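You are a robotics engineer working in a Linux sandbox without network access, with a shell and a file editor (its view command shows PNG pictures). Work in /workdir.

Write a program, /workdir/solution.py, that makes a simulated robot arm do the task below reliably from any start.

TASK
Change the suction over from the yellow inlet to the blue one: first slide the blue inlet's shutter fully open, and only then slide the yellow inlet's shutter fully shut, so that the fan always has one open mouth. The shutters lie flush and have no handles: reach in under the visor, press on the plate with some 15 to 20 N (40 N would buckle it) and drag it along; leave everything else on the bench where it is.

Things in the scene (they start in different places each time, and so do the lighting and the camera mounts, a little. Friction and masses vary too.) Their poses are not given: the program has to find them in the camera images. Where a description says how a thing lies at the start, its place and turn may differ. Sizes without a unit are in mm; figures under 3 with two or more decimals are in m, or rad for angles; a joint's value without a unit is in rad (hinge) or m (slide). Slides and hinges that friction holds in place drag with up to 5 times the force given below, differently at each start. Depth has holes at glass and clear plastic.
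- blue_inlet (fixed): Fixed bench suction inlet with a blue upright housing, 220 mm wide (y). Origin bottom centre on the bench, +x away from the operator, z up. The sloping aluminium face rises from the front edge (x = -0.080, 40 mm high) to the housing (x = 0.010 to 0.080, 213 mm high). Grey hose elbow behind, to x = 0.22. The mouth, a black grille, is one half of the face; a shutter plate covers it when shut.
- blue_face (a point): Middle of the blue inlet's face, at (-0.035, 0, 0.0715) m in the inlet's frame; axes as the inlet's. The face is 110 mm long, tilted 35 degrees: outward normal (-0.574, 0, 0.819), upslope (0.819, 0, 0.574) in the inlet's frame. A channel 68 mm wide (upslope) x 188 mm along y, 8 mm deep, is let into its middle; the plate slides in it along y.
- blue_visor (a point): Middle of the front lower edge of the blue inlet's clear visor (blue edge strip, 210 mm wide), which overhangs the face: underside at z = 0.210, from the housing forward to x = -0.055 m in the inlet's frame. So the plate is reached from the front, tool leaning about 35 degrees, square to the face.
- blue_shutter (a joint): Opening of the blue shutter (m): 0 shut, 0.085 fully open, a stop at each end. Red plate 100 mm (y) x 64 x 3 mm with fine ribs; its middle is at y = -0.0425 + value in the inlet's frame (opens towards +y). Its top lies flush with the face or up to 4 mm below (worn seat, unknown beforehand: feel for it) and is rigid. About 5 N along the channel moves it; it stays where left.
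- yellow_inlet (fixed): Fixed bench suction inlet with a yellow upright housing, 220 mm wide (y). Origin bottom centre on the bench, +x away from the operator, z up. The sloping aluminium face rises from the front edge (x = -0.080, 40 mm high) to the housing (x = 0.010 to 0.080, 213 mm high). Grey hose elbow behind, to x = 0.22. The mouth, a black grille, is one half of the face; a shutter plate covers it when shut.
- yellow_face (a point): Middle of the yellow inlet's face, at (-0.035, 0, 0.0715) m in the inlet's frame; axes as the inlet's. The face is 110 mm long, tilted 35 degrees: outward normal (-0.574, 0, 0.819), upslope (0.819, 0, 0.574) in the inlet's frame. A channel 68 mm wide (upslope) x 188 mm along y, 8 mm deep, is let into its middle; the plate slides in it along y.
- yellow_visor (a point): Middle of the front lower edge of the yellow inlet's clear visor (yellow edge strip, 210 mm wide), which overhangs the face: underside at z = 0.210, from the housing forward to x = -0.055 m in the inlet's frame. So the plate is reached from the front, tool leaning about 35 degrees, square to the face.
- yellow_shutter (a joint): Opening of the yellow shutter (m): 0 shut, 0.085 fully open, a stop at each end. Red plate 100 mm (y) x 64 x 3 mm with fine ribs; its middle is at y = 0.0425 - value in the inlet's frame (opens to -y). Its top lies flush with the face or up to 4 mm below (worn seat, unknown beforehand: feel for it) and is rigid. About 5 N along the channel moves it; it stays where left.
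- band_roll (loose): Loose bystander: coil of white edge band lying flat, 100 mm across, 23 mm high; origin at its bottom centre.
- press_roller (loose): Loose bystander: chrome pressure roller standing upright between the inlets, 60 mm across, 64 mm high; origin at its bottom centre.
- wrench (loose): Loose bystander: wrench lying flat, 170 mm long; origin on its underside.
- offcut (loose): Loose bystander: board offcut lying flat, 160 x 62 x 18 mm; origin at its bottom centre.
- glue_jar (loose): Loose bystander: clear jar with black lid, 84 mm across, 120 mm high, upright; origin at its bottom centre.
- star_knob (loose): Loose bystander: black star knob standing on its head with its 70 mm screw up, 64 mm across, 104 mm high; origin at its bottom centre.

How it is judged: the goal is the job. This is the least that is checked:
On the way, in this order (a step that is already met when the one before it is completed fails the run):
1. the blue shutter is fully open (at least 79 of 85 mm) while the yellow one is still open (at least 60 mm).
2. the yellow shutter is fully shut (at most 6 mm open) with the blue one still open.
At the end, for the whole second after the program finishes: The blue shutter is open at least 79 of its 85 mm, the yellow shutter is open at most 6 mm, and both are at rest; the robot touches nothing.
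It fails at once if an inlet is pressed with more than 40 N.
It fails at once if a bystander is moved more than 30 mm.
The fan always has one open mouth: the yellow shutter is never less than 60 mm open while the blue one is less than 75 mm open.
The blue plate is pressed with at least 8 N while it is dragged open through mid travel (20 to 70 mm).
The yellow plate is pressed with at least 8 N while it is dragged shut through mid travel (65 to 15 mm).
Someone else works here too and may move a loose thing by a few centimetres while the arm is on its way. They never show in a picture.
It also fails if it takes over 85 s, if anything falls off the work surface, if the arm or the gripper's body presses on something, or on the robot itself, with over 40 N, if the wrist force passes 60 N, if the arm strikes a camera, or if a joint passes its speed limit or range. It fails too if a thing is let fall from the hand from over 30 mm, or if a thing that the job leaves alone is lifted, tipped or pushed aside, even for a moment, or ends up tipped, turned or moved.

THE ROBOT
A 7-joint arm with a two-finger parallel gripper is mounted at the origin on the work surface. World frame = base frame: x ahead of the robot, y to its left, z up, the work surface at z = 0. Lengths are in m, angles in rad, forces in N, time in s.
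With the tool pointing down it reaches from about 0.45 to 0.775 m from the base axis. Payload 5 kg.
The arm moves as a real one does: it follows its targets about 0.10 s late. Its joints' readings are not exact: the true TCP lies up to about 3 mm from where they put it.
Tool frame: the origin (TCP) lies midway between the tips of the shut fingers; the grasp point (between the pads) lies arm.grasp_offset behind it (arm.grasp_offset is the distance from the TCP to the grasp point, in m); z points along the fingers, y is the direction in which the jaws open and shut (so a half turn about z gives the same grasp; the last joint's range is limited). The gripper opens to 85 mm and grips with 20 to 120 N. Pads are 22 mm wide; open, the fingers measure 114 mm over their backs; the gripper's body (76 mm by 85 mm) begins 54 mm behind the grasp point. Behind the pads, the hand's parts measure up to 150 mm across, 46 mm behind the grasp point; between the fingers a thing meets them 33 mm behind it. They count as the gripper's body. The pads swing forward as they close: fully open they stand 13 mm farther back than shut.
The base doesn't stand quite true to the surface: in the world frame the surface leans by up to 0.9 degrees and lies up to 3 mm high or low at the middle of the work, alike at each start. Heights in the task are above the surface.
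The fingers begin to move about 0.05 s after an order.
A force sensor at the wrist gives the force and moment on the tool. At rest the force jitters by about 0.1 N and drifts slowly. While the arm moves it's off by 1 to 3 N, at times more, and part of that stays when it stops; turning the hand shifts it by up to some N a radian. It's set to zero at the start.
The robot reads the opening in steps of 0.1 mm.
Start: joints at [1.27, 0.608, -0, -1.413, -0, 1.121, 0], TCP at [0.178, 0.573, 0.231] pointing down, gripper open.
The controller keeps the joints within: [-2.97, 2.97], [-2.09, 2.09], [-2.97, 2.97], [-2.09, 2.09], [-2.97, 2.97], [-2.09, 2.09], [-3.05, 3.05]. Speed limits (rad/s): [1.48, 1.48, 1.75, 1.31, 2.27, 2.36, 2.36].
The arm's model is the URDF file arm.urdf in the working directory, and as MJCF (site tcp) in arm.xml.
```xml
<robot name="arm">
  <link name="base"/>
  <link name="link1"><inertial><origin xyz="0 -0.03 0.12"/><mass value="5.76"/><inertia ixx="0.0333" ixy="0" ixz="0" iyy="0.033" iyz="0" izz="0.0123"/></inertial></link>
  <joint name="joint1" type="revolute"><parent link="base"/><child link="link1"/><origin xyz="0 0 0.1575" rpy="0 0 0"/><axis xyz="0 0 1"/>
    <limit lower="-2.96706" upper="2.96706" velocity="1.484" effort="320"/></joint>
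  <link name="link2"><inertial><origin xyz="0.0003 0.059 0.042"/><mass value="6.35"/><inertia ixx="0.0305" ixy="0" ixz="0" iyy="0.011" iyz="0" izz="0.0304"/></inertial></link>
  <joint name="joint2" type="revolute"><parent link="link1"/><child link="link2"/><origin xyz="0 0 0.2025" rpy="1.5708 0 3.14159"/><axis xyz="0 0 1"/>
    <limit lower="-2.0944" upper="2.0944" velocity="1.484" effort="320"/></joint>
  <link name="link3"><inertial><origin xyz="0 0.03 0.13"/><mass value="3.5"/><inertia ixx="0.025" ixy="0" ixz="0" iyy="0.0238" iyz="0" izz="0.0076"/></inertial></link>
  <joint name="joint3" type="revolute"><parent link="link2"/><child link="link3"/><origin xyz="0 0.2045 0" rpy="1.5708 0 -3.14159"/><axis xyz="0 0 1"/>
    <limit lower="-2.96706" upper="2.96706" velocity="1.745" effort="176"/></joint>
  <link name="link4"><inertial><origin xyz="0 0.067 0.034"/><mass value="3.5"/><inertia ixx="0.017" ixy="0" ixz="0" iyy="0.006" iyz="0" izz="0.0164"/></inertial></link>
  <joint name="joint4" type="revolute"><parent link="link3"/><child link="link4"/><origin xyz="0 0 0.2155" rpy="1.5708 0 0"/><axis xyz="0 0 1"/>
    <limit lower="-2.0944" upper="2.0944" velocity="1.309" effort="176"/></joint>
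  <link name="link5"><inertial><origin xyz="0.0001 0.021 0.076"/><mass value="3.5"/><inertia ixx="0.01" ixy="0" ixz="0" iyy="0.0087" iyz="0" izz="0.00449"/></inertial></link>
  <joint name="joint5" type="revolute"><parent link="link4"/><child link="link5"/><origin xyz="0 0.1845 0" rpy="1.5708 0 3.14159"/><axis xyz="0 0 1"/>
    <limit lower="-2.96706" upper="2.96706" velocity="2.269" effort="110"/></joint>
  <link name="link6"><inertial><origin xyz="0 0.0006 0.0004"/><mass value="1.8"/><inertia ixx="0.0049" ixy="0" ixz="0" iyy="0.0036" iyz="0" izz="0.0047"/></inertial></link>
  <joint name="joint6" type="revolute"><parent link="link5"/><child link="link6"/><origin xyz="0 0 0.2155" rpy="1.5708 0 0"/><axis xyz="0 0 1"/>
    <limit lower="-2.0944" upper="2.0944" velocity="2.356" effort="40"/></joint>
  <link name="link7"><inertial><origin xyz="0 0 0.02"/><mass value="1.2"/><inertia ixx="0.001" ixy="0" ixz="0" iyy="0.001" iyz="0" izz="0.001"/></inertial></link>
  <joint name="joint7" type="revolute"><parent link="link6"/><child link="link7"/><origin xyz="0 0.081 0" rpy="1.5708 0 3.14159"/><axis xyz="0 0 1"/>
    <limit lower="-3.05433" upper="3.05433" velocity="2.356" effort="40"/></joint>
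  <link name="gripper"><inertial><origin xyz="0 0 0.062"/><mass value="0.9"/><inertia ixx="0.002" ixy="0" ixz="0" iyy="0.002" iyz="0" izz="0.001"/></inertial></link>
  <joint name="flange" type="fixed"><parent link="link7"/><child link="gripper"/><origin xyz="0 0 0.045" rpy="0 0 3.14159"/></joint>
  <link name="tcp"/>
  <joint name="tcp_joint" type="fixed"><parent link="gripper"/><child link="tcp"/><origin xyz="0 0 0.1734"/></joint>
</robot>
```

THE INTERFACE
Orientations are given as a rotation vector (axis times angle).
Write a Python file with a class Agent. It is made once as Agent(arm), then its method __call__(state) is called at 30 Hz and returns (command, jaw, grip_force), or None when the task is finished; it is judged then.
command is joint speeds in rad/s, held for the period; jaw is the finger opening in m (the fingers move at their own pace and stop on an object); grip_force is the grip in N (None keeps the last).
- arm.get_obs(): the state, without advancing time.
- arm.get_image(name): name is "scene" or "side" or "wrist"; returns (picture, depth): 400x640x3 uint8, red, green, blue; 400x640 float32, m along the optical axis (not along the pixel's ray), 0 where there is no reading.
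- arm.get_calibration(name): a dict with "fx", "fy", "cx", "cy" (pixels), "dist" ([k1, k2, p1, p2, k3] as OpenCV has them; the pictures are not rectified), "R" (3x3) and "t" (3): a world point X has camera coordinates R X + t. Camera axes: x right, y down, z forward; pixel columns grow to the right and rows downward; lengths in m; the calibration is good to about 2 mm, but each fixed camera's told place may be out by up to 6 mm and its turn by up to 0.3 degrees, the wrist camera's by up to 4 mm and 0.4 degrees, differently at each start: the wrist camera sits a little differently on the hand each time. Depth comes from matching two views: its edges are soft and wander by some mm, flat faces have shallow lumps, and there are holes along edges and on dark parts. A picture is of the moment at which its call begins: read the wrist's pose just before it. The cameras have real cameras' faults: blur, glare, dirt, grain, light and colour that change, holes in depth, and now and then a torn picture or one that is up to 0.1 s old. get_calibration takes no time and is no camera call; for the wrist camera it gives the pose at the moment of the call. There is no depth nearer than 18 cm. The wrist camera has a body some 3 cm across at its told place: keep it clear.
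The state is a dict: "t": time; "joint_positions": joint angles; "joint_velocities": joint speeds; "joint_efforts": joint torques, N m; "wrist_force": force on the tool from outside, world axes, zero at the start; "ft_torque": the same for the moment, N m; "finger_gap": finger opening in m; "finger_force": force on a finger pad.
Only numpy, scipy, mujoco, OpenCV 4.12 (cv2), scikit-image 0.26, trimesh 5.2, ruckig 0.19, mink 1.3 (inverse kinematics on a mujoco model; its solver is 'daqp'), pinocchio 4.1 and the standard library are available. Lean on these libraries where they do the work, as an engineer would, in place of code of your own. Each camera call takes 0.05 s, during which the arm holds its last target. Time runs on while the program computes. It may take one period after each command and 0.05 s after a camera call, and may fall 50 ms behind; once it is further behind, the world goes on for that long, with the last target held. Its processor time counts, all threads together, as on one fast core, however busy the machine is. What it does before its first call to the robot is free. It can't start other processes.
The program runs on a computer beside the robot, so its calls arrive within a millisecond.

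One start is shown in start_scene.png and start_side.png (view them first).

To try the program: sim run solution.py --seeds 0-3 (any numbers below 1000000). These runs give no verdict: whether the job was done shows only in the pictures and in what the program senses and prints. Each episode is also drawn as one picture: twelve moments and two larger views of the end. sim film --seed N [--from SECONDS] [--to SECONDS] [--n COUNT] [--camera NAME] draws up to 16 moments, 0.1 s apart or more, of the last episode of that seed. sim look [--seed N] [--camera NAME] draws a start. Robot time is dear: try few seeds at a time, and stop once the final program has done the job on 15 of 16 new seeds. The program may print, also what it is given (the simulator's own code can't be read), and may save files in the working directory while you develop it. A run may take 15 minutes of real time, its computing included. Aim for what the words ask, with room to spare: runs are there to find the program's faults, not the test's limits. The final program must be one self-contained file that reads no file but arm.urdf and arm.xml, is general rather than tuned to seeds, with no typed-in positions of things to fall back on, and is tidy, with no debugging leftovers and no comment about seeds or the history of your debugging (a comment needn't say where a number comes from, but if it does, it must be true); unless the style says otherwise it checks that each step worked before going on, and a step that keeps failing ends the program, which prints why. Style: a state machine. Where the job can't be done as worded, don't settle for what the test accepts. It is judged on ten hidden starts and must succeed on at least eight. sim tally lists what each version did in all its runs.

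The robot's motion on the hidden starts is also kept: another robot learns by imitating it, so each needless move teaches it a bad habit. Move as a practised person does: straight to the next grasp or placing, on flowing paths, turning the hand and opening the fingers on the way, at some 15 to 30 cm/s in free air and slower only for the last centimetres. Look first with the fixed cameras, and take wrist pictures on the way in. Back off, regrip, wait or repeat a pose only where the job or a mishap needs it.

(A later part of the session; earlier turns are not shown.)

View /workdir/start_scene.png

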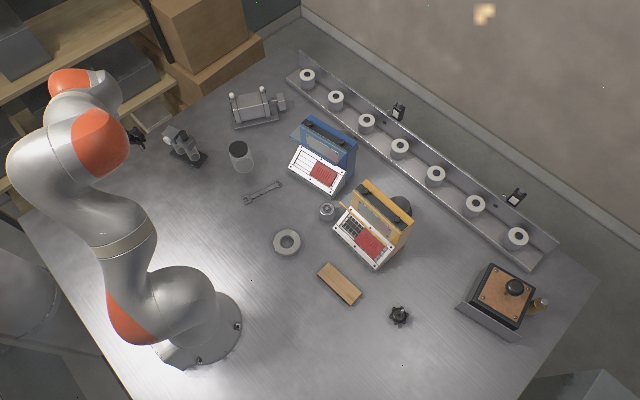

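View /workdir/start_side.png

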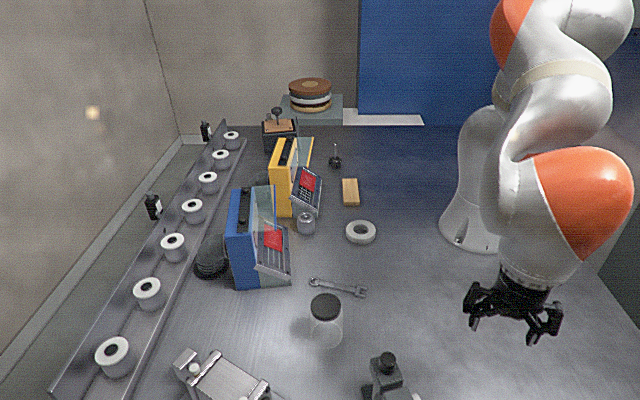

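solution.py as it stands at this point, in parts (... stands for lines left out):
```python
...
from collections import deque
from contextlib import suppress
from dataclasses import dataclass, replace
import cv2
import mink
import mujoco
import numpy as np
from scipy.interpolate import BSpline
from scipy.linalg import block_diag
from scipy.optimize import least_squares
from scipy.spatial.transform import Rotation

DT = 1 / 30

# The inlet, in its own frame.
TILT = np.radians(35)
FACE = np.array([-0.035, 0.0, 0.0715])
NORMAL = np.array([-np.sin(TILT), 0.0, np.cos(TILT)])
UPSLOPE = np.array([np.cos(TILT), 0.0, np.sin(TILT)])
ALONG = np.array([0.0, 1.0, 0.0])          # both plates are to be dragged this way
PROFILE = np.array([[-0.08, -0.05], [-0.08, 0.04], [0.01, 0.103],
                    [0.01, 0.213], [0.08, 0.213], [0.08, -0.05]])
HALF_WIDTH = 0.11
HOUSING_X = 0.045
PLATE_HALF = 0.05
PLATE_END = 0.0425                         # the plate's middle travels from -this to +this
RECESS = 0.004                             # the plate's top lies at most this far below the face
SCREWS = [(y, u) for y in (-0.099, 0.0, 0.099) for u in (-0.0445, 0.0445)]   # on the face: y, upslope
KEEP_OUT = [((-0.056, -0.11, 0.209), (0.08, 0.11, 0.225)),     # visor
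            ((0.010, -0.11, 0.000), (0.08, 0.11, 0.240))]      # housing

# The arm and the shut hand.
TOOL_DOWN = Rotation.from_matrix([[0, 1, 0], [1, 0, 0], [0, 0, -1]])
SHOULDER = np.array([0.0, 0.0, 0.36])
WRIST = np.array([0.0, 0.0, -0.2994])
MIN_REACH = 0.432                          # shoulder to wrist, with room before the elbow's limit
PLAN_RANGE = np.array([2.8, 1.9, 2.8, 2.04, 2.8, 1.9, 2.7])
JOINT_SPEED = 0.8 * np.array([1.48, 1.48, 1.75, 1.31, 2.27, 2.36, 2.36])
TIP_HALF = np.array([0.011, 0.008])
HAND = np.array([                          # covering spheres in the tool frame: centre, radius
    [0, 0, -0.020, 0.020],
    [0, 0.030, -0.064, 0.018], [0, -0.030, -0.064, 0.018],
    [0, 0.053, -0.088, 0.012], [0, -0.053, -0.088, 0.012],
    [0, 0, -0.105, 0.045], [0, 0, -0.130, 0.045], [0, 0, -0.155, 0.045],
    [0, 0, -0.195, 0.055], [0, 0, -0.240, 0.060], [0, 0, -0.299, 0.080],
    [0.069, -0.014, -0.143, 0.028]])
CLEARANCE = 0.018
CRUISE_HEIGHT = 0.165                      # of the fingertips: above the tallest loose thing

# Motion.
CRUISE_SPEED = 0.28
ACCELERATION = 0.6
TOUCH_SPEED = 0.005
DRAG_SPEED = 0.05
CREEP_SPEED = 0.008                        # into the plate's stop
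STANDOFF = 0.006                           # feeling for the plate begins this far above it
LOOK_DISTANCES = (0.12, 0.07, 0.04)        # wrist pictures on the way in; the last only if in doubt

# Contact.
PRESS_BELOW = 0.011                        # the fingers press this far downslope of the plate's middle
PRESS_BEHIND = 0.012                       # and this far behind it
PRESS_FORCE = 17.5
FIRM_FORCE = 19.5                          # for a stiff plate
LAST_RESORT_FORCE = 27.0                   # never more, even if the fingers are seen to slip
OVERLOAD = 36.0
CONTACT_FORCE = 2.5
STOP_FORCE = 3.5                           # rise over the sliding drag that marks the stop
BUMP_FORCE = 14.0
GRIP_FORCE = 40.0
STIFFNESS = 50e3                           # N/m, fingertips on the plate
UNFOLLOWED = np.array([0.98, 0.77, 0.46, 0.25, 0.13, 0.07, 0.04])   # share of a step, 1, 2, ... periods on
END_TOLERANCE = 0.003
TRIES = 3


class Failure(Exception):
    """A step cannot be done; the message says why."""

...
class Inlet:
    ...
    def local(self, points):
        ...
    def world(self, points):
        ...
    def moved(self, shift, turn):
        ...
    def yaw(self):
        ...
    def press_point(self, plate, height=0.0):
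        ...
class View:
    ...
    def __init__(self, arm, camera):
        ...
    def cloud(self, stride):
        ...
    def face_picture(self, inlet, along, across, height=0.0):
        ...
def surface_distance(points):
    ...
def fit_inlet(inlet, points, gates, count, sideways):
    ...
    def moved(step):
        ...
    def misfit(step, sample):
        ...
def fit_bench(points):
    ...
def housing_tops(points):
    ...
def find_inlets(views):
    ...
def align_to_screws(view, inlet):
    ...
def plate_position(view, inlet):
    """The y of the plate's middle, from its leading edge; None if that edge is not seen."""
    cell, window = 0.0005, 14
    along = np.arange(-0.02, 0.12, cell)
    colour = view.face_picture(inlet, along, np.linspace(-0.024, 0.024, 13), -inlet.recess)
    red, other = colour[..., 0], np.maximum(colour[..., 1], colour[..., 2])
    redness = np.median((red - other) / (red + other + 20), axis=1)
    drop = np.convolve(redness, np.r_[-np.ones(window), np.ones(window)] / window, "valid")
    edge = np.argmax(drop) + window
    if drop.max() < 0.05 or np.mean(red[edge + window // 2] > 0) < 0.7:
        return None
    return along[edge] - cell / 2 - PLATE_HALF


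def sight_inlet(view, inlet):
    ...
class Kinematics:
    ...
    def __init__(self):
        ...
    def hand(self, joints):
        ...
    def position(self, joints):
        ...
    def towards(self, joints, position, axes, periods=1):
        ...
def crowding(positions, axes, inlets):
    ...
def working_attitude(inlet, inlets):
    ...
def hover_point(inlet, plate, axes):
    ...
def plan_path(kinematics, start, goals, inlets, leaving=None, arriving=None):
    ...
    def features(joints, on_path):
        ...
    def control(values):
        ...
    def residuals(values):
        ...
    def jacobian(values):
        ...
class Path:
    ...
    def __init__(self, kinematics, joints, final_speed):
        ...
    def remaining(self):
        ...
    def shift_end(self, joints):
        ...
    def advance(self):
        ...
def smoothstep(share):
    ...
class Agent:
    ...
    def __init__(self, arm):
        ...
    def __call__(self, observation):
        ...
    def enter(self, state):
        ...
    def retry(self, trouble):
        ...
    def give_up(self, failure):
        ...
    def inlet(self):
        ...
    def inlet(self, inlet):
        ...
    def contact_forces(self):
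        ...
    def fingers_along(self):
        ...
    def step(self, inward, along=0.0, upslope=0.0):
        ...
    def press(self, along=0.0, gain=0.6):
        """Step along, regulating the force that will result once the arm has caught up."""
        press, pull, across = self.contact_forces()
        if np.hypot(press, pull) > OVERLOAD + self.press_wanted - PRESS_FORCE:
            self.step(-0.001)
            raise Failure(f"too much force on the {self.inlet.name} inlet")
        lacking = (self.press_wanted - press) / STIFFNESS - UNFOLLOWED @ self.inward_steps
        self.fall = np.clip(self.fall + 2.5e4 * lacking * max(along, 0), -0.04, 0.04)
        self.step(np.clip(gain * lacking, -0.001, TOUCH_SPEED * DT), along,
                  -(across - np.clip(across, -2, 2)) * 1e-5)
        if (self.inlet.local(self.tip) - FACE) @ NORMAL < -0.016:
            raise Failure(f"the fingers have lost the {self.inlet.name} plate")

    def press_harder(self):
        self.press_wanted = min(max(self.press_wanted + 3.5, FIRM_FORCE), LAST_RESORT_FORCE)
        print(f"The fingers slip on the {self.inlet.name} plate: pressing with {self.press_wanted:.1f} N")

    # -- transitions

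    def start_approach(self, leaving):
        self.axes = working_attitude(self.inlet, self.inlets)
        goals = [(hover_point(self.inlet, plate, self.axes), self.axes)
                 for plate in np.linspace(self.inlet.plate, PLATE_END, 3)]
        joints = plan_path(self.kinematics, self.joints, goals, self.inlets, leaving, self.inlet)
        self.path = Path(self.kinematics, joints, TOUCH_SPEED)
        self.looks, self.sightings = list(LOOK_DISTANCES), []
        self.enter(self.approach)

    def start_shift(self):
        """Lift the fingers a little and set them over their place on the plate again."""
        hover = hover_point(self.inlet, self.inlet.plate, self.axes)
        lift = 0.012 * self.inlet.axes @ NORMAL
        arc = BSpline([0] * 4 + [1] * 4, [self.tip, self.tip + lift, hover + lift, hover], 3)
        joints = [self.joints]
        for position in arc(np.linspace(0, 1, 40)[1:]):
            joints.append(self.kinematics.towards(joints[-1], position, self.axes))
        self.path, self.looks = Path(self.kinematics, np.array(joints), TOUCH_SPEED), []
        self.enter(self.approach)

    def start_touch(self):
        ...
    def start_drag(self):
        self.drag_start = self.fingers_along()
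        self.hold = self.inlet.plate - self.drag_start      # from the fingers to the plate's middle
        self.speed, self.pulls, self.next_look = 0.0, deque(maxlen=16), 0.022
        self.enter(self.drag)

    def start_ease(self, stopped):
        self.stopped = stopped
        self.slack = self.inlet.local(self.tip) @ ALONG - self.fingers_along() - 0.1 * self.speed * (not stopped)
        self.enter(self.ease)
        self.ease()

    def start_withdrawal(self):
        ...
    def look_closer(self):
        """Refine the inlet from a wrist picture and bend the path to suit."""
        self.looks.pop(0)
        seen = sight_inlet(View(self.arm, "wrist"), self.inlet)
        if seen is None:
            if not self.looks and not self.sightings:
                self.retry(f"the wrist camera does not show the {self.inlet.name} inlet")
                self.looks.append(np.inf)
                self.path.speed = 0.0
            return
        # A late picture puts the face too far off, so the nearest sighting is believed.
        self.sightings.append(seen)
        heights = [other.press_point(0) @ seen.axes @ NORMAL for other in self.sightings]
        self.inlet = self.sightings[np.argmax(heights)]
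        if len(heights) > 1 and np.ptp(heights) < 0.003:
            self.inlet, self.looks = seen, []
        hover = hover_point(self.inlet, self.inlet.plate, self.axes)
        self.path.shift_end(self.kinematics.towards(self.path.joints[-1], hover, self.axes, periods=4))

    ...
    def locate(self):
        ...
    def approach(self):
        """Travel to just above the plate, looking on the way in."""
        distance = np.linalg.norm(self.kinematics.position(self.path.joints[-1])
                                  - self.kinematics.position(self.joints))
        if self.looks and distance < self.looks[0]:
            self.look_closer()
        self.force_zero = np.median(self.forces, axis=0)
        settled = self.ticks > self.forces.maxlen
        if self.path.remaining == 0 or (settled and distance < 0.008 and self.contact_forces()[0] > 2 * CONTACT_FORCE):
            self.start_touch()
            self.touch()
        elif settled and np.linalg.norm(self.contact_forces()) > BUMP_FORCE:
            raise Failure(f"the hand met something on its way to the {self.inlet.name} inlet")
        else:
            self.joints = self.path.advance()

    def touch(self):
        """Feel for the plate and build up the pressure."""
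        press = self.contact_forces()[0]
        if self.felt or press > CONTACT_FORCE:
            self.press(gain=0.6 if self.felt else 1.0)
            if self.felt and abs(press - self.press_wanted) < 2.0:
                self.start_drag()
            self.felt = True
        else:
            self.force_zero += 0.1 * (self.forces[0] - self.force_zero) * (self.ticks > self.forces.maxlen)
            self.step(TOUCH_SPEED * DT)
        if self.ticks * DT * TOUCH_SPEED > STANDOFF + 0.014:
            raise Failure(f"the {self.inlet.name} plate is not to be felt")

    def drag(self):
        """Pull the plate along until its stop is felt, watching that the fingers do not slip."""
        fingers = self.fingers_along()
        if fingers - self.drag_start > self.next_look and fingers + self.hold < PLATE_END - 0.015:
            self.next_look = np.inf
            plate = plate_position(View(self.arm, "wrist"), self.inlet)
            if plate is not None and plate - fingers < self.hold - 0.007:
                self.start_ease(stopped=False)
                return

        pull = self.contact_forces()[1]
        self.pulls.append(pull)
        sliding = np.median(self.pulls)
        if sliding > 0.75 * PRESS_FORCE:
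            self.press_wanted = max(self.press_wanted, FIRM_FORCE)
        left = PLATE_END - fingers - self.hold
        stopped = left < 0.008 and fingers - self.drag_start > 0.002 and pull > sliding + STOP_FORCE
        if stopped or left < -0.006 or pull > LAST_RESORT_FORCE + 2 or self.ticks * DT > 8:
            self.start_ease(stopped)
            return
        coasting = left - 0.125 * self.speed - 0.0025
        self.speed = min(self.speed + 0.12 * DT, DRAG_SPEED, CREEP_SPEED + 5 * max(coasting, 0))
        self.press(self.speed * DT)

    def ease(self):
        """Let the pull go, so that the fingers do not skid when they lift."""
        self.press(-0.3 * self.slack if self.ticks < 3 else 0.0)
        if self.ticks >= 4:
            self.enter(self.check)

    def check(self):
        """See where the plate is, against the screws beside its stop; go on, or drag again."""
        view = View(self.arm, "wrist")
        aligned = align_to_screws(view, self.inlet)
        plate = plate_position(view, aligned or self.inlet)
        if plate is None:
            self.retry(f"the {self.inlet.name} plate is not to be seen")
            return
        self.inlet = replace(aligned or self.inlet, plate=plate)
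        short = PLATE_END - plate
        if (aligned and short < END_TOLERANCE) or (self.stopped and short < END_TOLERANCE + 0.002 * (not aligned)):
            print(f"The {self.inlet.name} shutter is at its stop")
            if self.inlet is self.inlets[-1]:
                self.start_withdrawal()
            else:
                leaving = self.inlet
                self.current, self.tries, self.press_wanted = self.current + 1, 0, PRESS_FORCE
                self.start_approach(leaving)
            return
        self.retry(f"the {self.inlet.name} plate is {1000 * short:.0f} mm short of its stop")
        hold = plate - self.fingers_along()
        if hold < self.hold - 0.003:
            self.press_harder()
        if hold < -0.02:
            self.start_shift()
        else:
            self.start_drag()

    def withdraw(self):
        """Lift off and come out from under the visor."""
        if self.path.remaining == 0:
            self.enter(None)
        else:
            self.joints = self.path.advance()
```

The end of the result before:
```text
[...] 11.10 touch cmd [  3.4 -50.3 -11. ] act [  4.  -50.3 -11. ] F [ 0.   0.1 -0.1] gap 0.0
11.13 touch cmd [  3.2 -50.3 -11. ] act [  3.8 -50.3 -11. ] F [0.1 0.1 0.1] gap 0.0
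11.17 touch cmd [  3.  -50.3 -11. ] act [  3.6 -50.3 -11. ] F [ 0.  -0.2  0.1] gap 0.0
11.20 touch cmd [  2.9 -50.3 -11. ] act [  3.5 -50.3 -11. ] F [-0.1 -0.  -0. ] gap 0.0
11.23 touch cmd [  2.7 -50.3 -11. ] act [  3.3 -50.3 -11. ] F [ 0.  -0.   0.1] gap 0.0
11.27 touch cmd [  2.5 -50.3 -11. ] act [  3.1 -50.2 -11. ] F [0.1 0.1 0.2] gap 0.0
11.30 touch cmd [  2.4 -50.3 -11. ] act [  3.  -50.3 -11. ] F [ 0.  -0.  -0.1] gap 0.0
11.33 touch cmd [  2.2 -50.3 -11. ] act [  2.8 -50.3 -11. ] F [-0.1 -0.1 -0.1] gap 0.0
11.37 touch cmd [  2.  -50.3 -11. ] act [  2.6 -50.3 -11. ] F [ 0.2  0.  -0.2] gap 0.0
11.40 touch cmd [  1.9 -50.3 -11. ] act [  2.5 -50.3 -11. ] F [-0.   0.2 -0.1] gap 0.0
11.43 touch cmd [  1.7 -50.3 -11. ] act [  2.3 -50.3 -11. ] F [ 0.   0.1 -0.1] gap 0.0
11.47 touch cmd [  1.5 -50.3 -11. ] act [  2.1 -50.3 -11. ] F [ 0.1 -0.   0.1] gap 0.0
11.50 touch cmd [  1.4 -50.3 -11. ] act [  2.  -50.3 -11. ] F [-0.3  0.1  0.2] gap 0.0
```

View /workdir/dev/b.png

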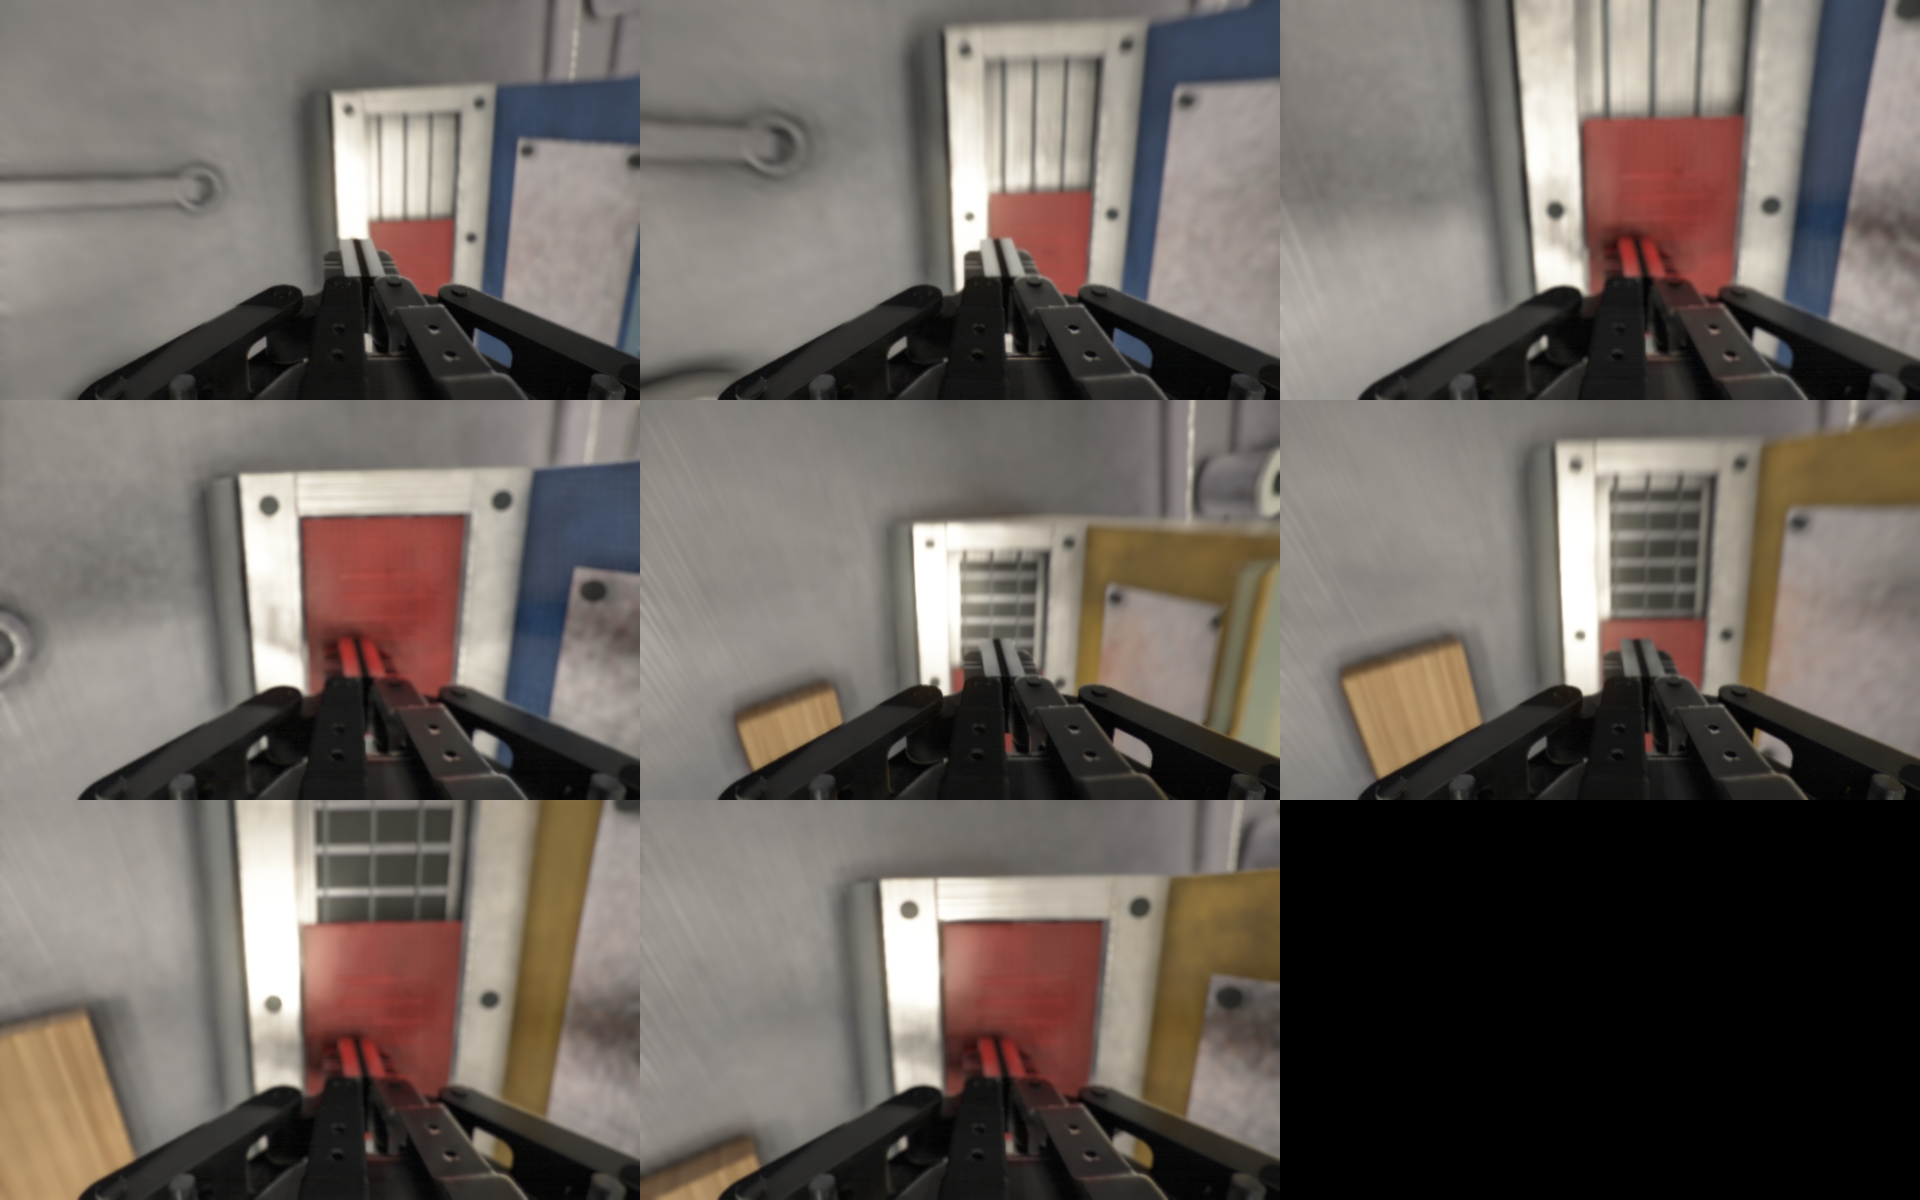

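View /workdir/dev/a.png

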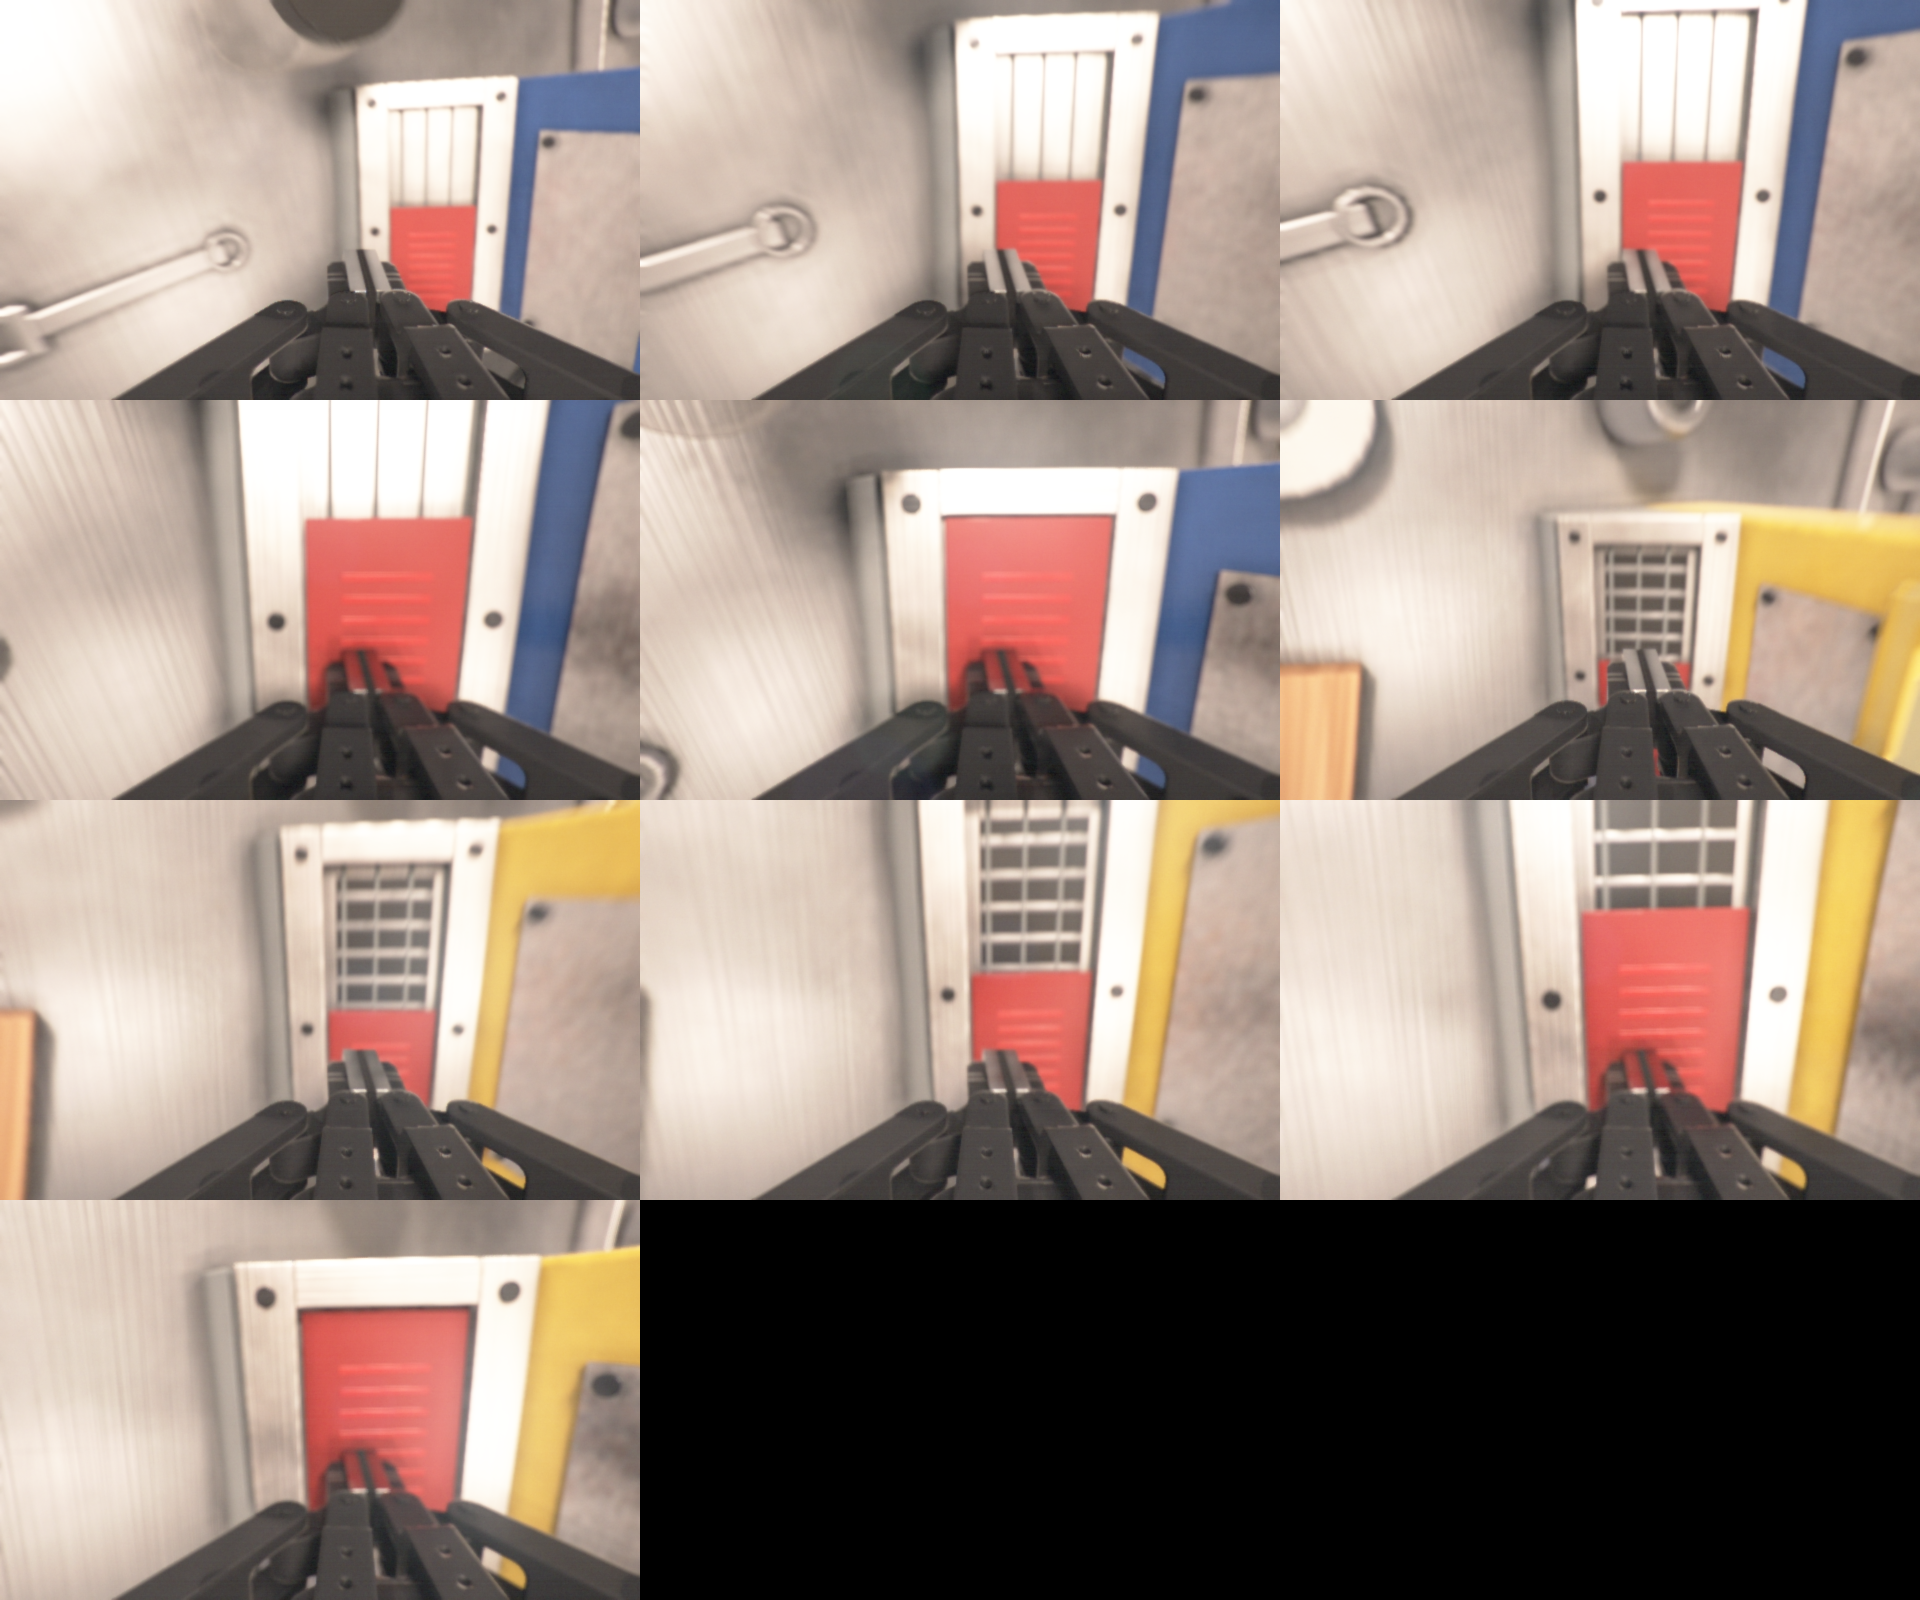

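```bash
cd /workdir; python3 - <<'E'
s=open('solution.py').read()
def rep(a,b):
    global s
    assert a in s,a
    s=s.replace(a,b)
def between(a,b,new):
    global s
    i=s.index(a);j=s.index(b,i) if b else len(s);s=s[:i]+new+s[j:]
rep("KEEP_OUT = [","EDGE_BIAS = 0.0015                         # the red edge reads this much too far along\nKEEP_OUT = [")
rep("along[edge] - cell / 2 - PLATE_HALF","along[edge] - cell / 2 - EDGE_BIAS - PLATE_HALF")
rep("(0.12, 0.07, 0.04) ","(0.10, 0.06, 0.035)")
rep("PRESS_FORCE = 17.5","PRESS_FORCE = 17.0")
rep("FIRM_FORCE = 19.5 ","FIRM_FORCE = 19.0 ")
rep("OVERLOAD = 36.0\n","OVERLOAD = 37.0\n")
rep("np.hypot(press, pull) > OVERLOAD + self.press_wanted - PRESS_FORCE","np.hypot(press, pull) > OVERLOAD")
rep("LAST_RESORT_FORCE = 27.0                   # never more, even if the fingers are seen to slip","LAST_RESORT_FORCE = 24.0                   # only if the fingers are seen to slip at FIRM_FORCE\nMAX_PULL = 26.0")
rep("""        self.press_wanted = min(max(self.press_wanted + 3.5, FIRM_FORCE), LAST_RESORT_FORCE)
""","""        self.press_wanted = FIRM_FORCE if self.press_wanted < FIRM_FORCE else LAST_RESORT_FORCE
""")
rep("DT = 1 / 30\n","DT = 1 / 30\nLAG = 0.125                                # of the arm behind its targets\n")
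rep("CREEP_SPEED =","DRAG_ACCELERATION = 0.09\nCREEP_SPEED =")
between("        # A late picture","        hover = hover_point(self.inlet, self.inlet.plate, self.axes)\n        self.path.shift_end","""        # A late picture puts the face too far off, so the newest of the nearest sightings is believed.
        self.sightings.append(seen)
        heights = np.array([other.origin @ seen.axes @ NORMAL for other in self.sightings])
        nearest = np.flatnonzero(heights > heights.max() - 0.0025)
        self.inlet = self.sightings[nearest[-1]]
        if len(nearest) > 1:
            self.looks = []
""")
between("    def drag(self)","    def withdraw(",'''    def drag(self):
        """Pull the plate along until its stop is felt, watching that the fingers do not slip."""
        fingers = self.fingers_along()
        travel = fingers - self.drag_start
        if travel > SLIP_LOOK and not self.slip_looked and self.slipping(fingers):
            self.start_ease(stopped=False)
            return
        left = PLATE_END - fingers - self.hold
        pull = self.contact_forces()[1]
        if travel > 0.002:
            self.pulls.append(pull)
        rise = pull - np.median(self.pulls) if self.pulls else 0.0
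        if self.pulls and np.median(self.pulls) > 0.8 * PRESS_FORCE:
            self.press_wanted = max(self.press_wanted, FIRM_FORCE)
        stopped = rise > STOP_FORCE if left < 0.008 else rise > 2 * STOP_FORCE and travel > SLIP_LOOK
        if stopped or left < -0.006 or pull > MAX_PULL or self.ticks * DT > 8:
            self.start_ease(stopped)
            return
        coasting = max(left - LAG * self.speed - 0.0025, 0)
        self.speed = min(self.speed + DRAG_ACCELERATION * DT, DRAG_SPEED, CREEP_SPEED + 5 * coasting)
        self.press(self.speed * DT)

    def ease(self):
        """Let the pull go, so that the fingers do not skid when they lift."""
        self.press(-self.slack / 3 if self.ticks < 3 else 0.0)
        if self.ticks >= 4:
            self.enter(self.check)

    def check(self):
        """See where the plate is, against the screws beside its stop; go on, or drag again."""
        view = View(self.arm, "wrist")
        aligned = align_to_screws(view, self.inlet)
        plate = plate_position(view, aligned or self.inlet)
        if plate is None:
            self.retry(f"the {self.inlet.name} plate is not to be seen")
            return
        # With a felt stop and a precise picture to agree, either may be a little off; alone, less so.
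        self.inlet = replace(aligned or self.inlet, plate=plate)
        short = PLATE_END - plate
        if short < END_TOLERANCE and self.stopped or short < END_TOLERANCE / 2 and aligned:
            print(f"The {self.inlet.name} shutter is at its stop")
            if self.inlet is self.inlets[-1]:
                self.start_withdrawal()
            else:
                self.current, self.tries, self.press_wanted = self.current + 1, 0, PRESS_FORCE
                self.start_approach(leaving=self.inlets[self.current - 1])
            return
        self.retry(f"the {self.inlet.name} plate is {1000 * short:.0f} mm short of its stop")
        hold = plate - self.fingers_along()
        if hold < self.hold - SLIP / 2:
            self.press_harder()
        if hold < -PRESS_BEHIND:
            self.start_shift()
        else:
            self.start_drag()

''')
rep("        # With a felt stop and a precise picture to agree, either may be a little off; alone, less so.\n","")
rep("if short < END_TOLERANCE and self.stopped or short < END_TOLERANCE / 2 and aligned:","if (self.stopped and short < END_TOLERANCE) or (aligned and short < END_TOLERANCE / 2):")
rep("self.speed, self.pulls, self.next_look = 0.0, deque(maxlen=16), 0.022","self.speed, self.slip_looked = 0.0, False")
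rep("        self.looks, self.sightings = list","        self.pulls = deque(maxlen=16)\n        self.looks, self.sightings = list")
rep("""        self.slack = self.inlet.local(self.tip) @ ALONG - self.fingers_along() - 0.1 * self.speed * (not stopped)
""","""        self.slack = self.inlet.local(self.tip) @ ALONG - self.fingers_along()
        if not stopped:
            self.slack -= LAG * self.speed
""")
rep("END_TOLERANCE =","SLIP_LOOK = 0.022                          # a wrist picture after this much dragging\nSLIP = 0.007                               # a plate this far behind the fingers has slipped\nEND_TOLERANCE =")
rep("    def press_harder",'''    def slipping(self, fingers):
        """Whether a wrist picture shows the plate left behind; also updates how far it has come."""
        self.slip_looked = True
        view = View(self.arm, "wrist")
        plate = plate_position(view, self.inlet)
        if plate is None:
            return False
        aligned = align_to_screws(view, self.inlet)
        if aligned:
            by_screws = plate - self.inlet.local(aligned.origin) @ ALONG
            self.hold = max(self.hold, by_screws - fingers)
            plate = max(plate, by_screws)
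        return plate - fingers < self.hold - SLIP

    def press_harder''')
rep("""            self.force_zero += 0.1 * (self.forces[0] - self.force_zero) * (self.ticks > self.forces.maxlen)
""","""            if self.ticks > self.forces.maxlen:
                self.force_zero = np.median(self.forces, axis=0)
""")
rep("""        if self.path.remaining == 0 or (settled and distance < 0.008 and self.contact_forces()[0] > 2 * CONTACT_FORCE):
""","""        touched_early = settled and distance < 0.008 and self.contact_forces()[0] > 2 * CONTACT_FORCE
        if self.path.remaining == 0 or touched_early:
""")
open('solution.py','w').write(s)
E
cat solution.py dev/wrap.txt > dev/logged.py; sim run dev/logged.py --seeds 1-3
(cat solution.py; echo "PRESS_FORCE=7.0;FIRM_FORCE=8.0;LAST_RESORT_FORCE=17.0"; cat dev/wrap.txt) > dev/slip.py;  sim run dev/slip.py --seeds 4
```

```text
seed 1: ran (19.72 s, 0.19 s of it while the program computed)
  peaks (forces smoothed over 0.04 s; joint_speed as a share of its limit): {'wrist_N': 27.22, 'joint_speed': 0.58}
  printed:
    -39.7 -28.2 -34.7 -35.2 (1)-42.2 (0)-42.2 -23.2 (1)(0)41.8 The blue shutter is at its stop
    (0)None (0)-42.2 -18.2 (-1)(-1)41.8 The yellow shutter is at its stop
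    blue app 4.8s F3 plate -42.2|touch 1.7s h-3.5 rec2.4 pk15|drag 2.9s N 10.5..21.5 pull 12.3/16.0 end y33.3|ease N 15..21 pull 15>5
    yellow app 3.0s F4 plate -42.2|touch 1.5s h-1.6 rec1.2 pk15|drag 2.6s N 15.6..20.8 pull 12.4/17.4 end y28.5|ease N 14..21 pull 19>10
seed 2: ran (17.57 s, 0.28 s of it while the program computed)
  peaks (forces smoothed over 0.04 s; joint_speed as a share of its limit): {'wrist_N': 26.62, 'joint_speed': 0.5}
  printed:
    -36.7 -28.7 -41.7 -27.7 (-14)-34.7 (0)-34.7 -12.2 (1)(0)43.3 The blue shutter is at its stop
    (-16)-35.2 (0)-36.7 -14.7 (1)(0)42.3 The yellow shutter is at its stop
    blue app 3.3s F3 plate -34.7|touch 1.2s h-0.4 rec0.6 pk16|drag 2.5s N 15.7..21.0 pull 12.4/17.2 end y31.1|ease N 13..20 pull 18>9
    yellow app 3.1s F4 plate -36.7|touch 1.3s h-1.8 rec1.6 pk17|drag 2.6s N 13.6..20.1 pull 8.9/13.4 end y31.4|ease N 15..18 pull 15>6
seed 3: ran (19.88 s, 0.25 s of it while the program computed)
  peaks (forces smoothed over 0.04 s; joint_speed as a share of its limit): {'wrist_N': 25.07, 'joint_speed': 0.59}
  printed:
    -44.2 -36.7 None -31.7 (-3)-39.2 (1)-41.7 -20.7 (0)(-1)42.3 The blue shutter is at its stop
    (-3)None (0)-35.7 -14.2 (-1)(-2)43.3 The yellow shutter is at its stop
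    blue app 4.7s F3 plate -41.7|touch 1.6s h-4.2 rec2.4 pk16|drag 2.7s N 10.7..21.7 pull 12.6/16.5 end y31.2|ease N 15..21 pull 15>5
    yellow app 3.3s F3 plate -35.7|touch 1.8s h-2.4 rec1.8 pk15|drag 2.5s N 15.6..18.5 pull 12.4/16.2 end y30.8|ease N 16..18 pull 18>9
seed 1 drawn, picture: /workdir/pics/film_24_1.png
seed 2 drawn, picture: /workdir/pics/film_24_2.png
seed 3 drawn, picture: /workdir/pics/film_24_3.png
3 run
seed 4: ran (22.97 s, 0.2 s of it while the program computed)
  peaks (forces smoothed over 0.04 s; joint_speed as a share of its limit): {'wrist_N': 24.67, 'joint_speed': 0.5}
  printed:
    -34.2 -30.7 -40.2 -29.2 (-2)-36.7 (0)-37.2 -36.2 (1)(1)-37.7 Trying again: the blue plate is 80 mm short of its stop
    The fingers slip on the blue plate: pressing with 17.0 N
    -15.7 (0)(-1)42.3 The blue shutter is at its stop
    (-2)None (0)-40.2 -40.2 (1)(1)-41.2 Trying again: the yellow plate is 84 mm short of its stop
    The fingers slip on the yellow plate: pressing with 17.0 N
    -19.2 (0)(-1)41.8 The yellow shutter is at its stop
    blue app 3.3s F3 plate -37.2|touch 0.9s h0.8 rec1.9 pk14|drag 0.8s N 7.1..9.5 pull 8.7/10.3 end y-26.3|ease N 7..7 pull 8>8
    blue app 0.9s F2 plate -37.7|touch 0.8s h0.7 rec1.9 pk17|drag 2.4s N 14.8..19.7 pull 12.2/15.7 end y29.4|ease N 14..19 pull 17>8
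    yellow app 3.3s F3 plate -40.2|touch 1.2s h0.8 rec0.0 pk14|drag 0.8s N 5.5..10.4 pull 8.3/10.9 end y-29.2|ease N 9..9 pull 9>9
    yellow app 0.9s F1 plate -41.2|touch 1.2s h0.6 rec0.0 pk17|drag 2.6s N 13.9..20.0 pull 12.6/16.8 end y30.6|ease N 16..18 pull 18>7
seed 4 drawn, picture: /workdir/pics/film_25_4.png
1 run
```

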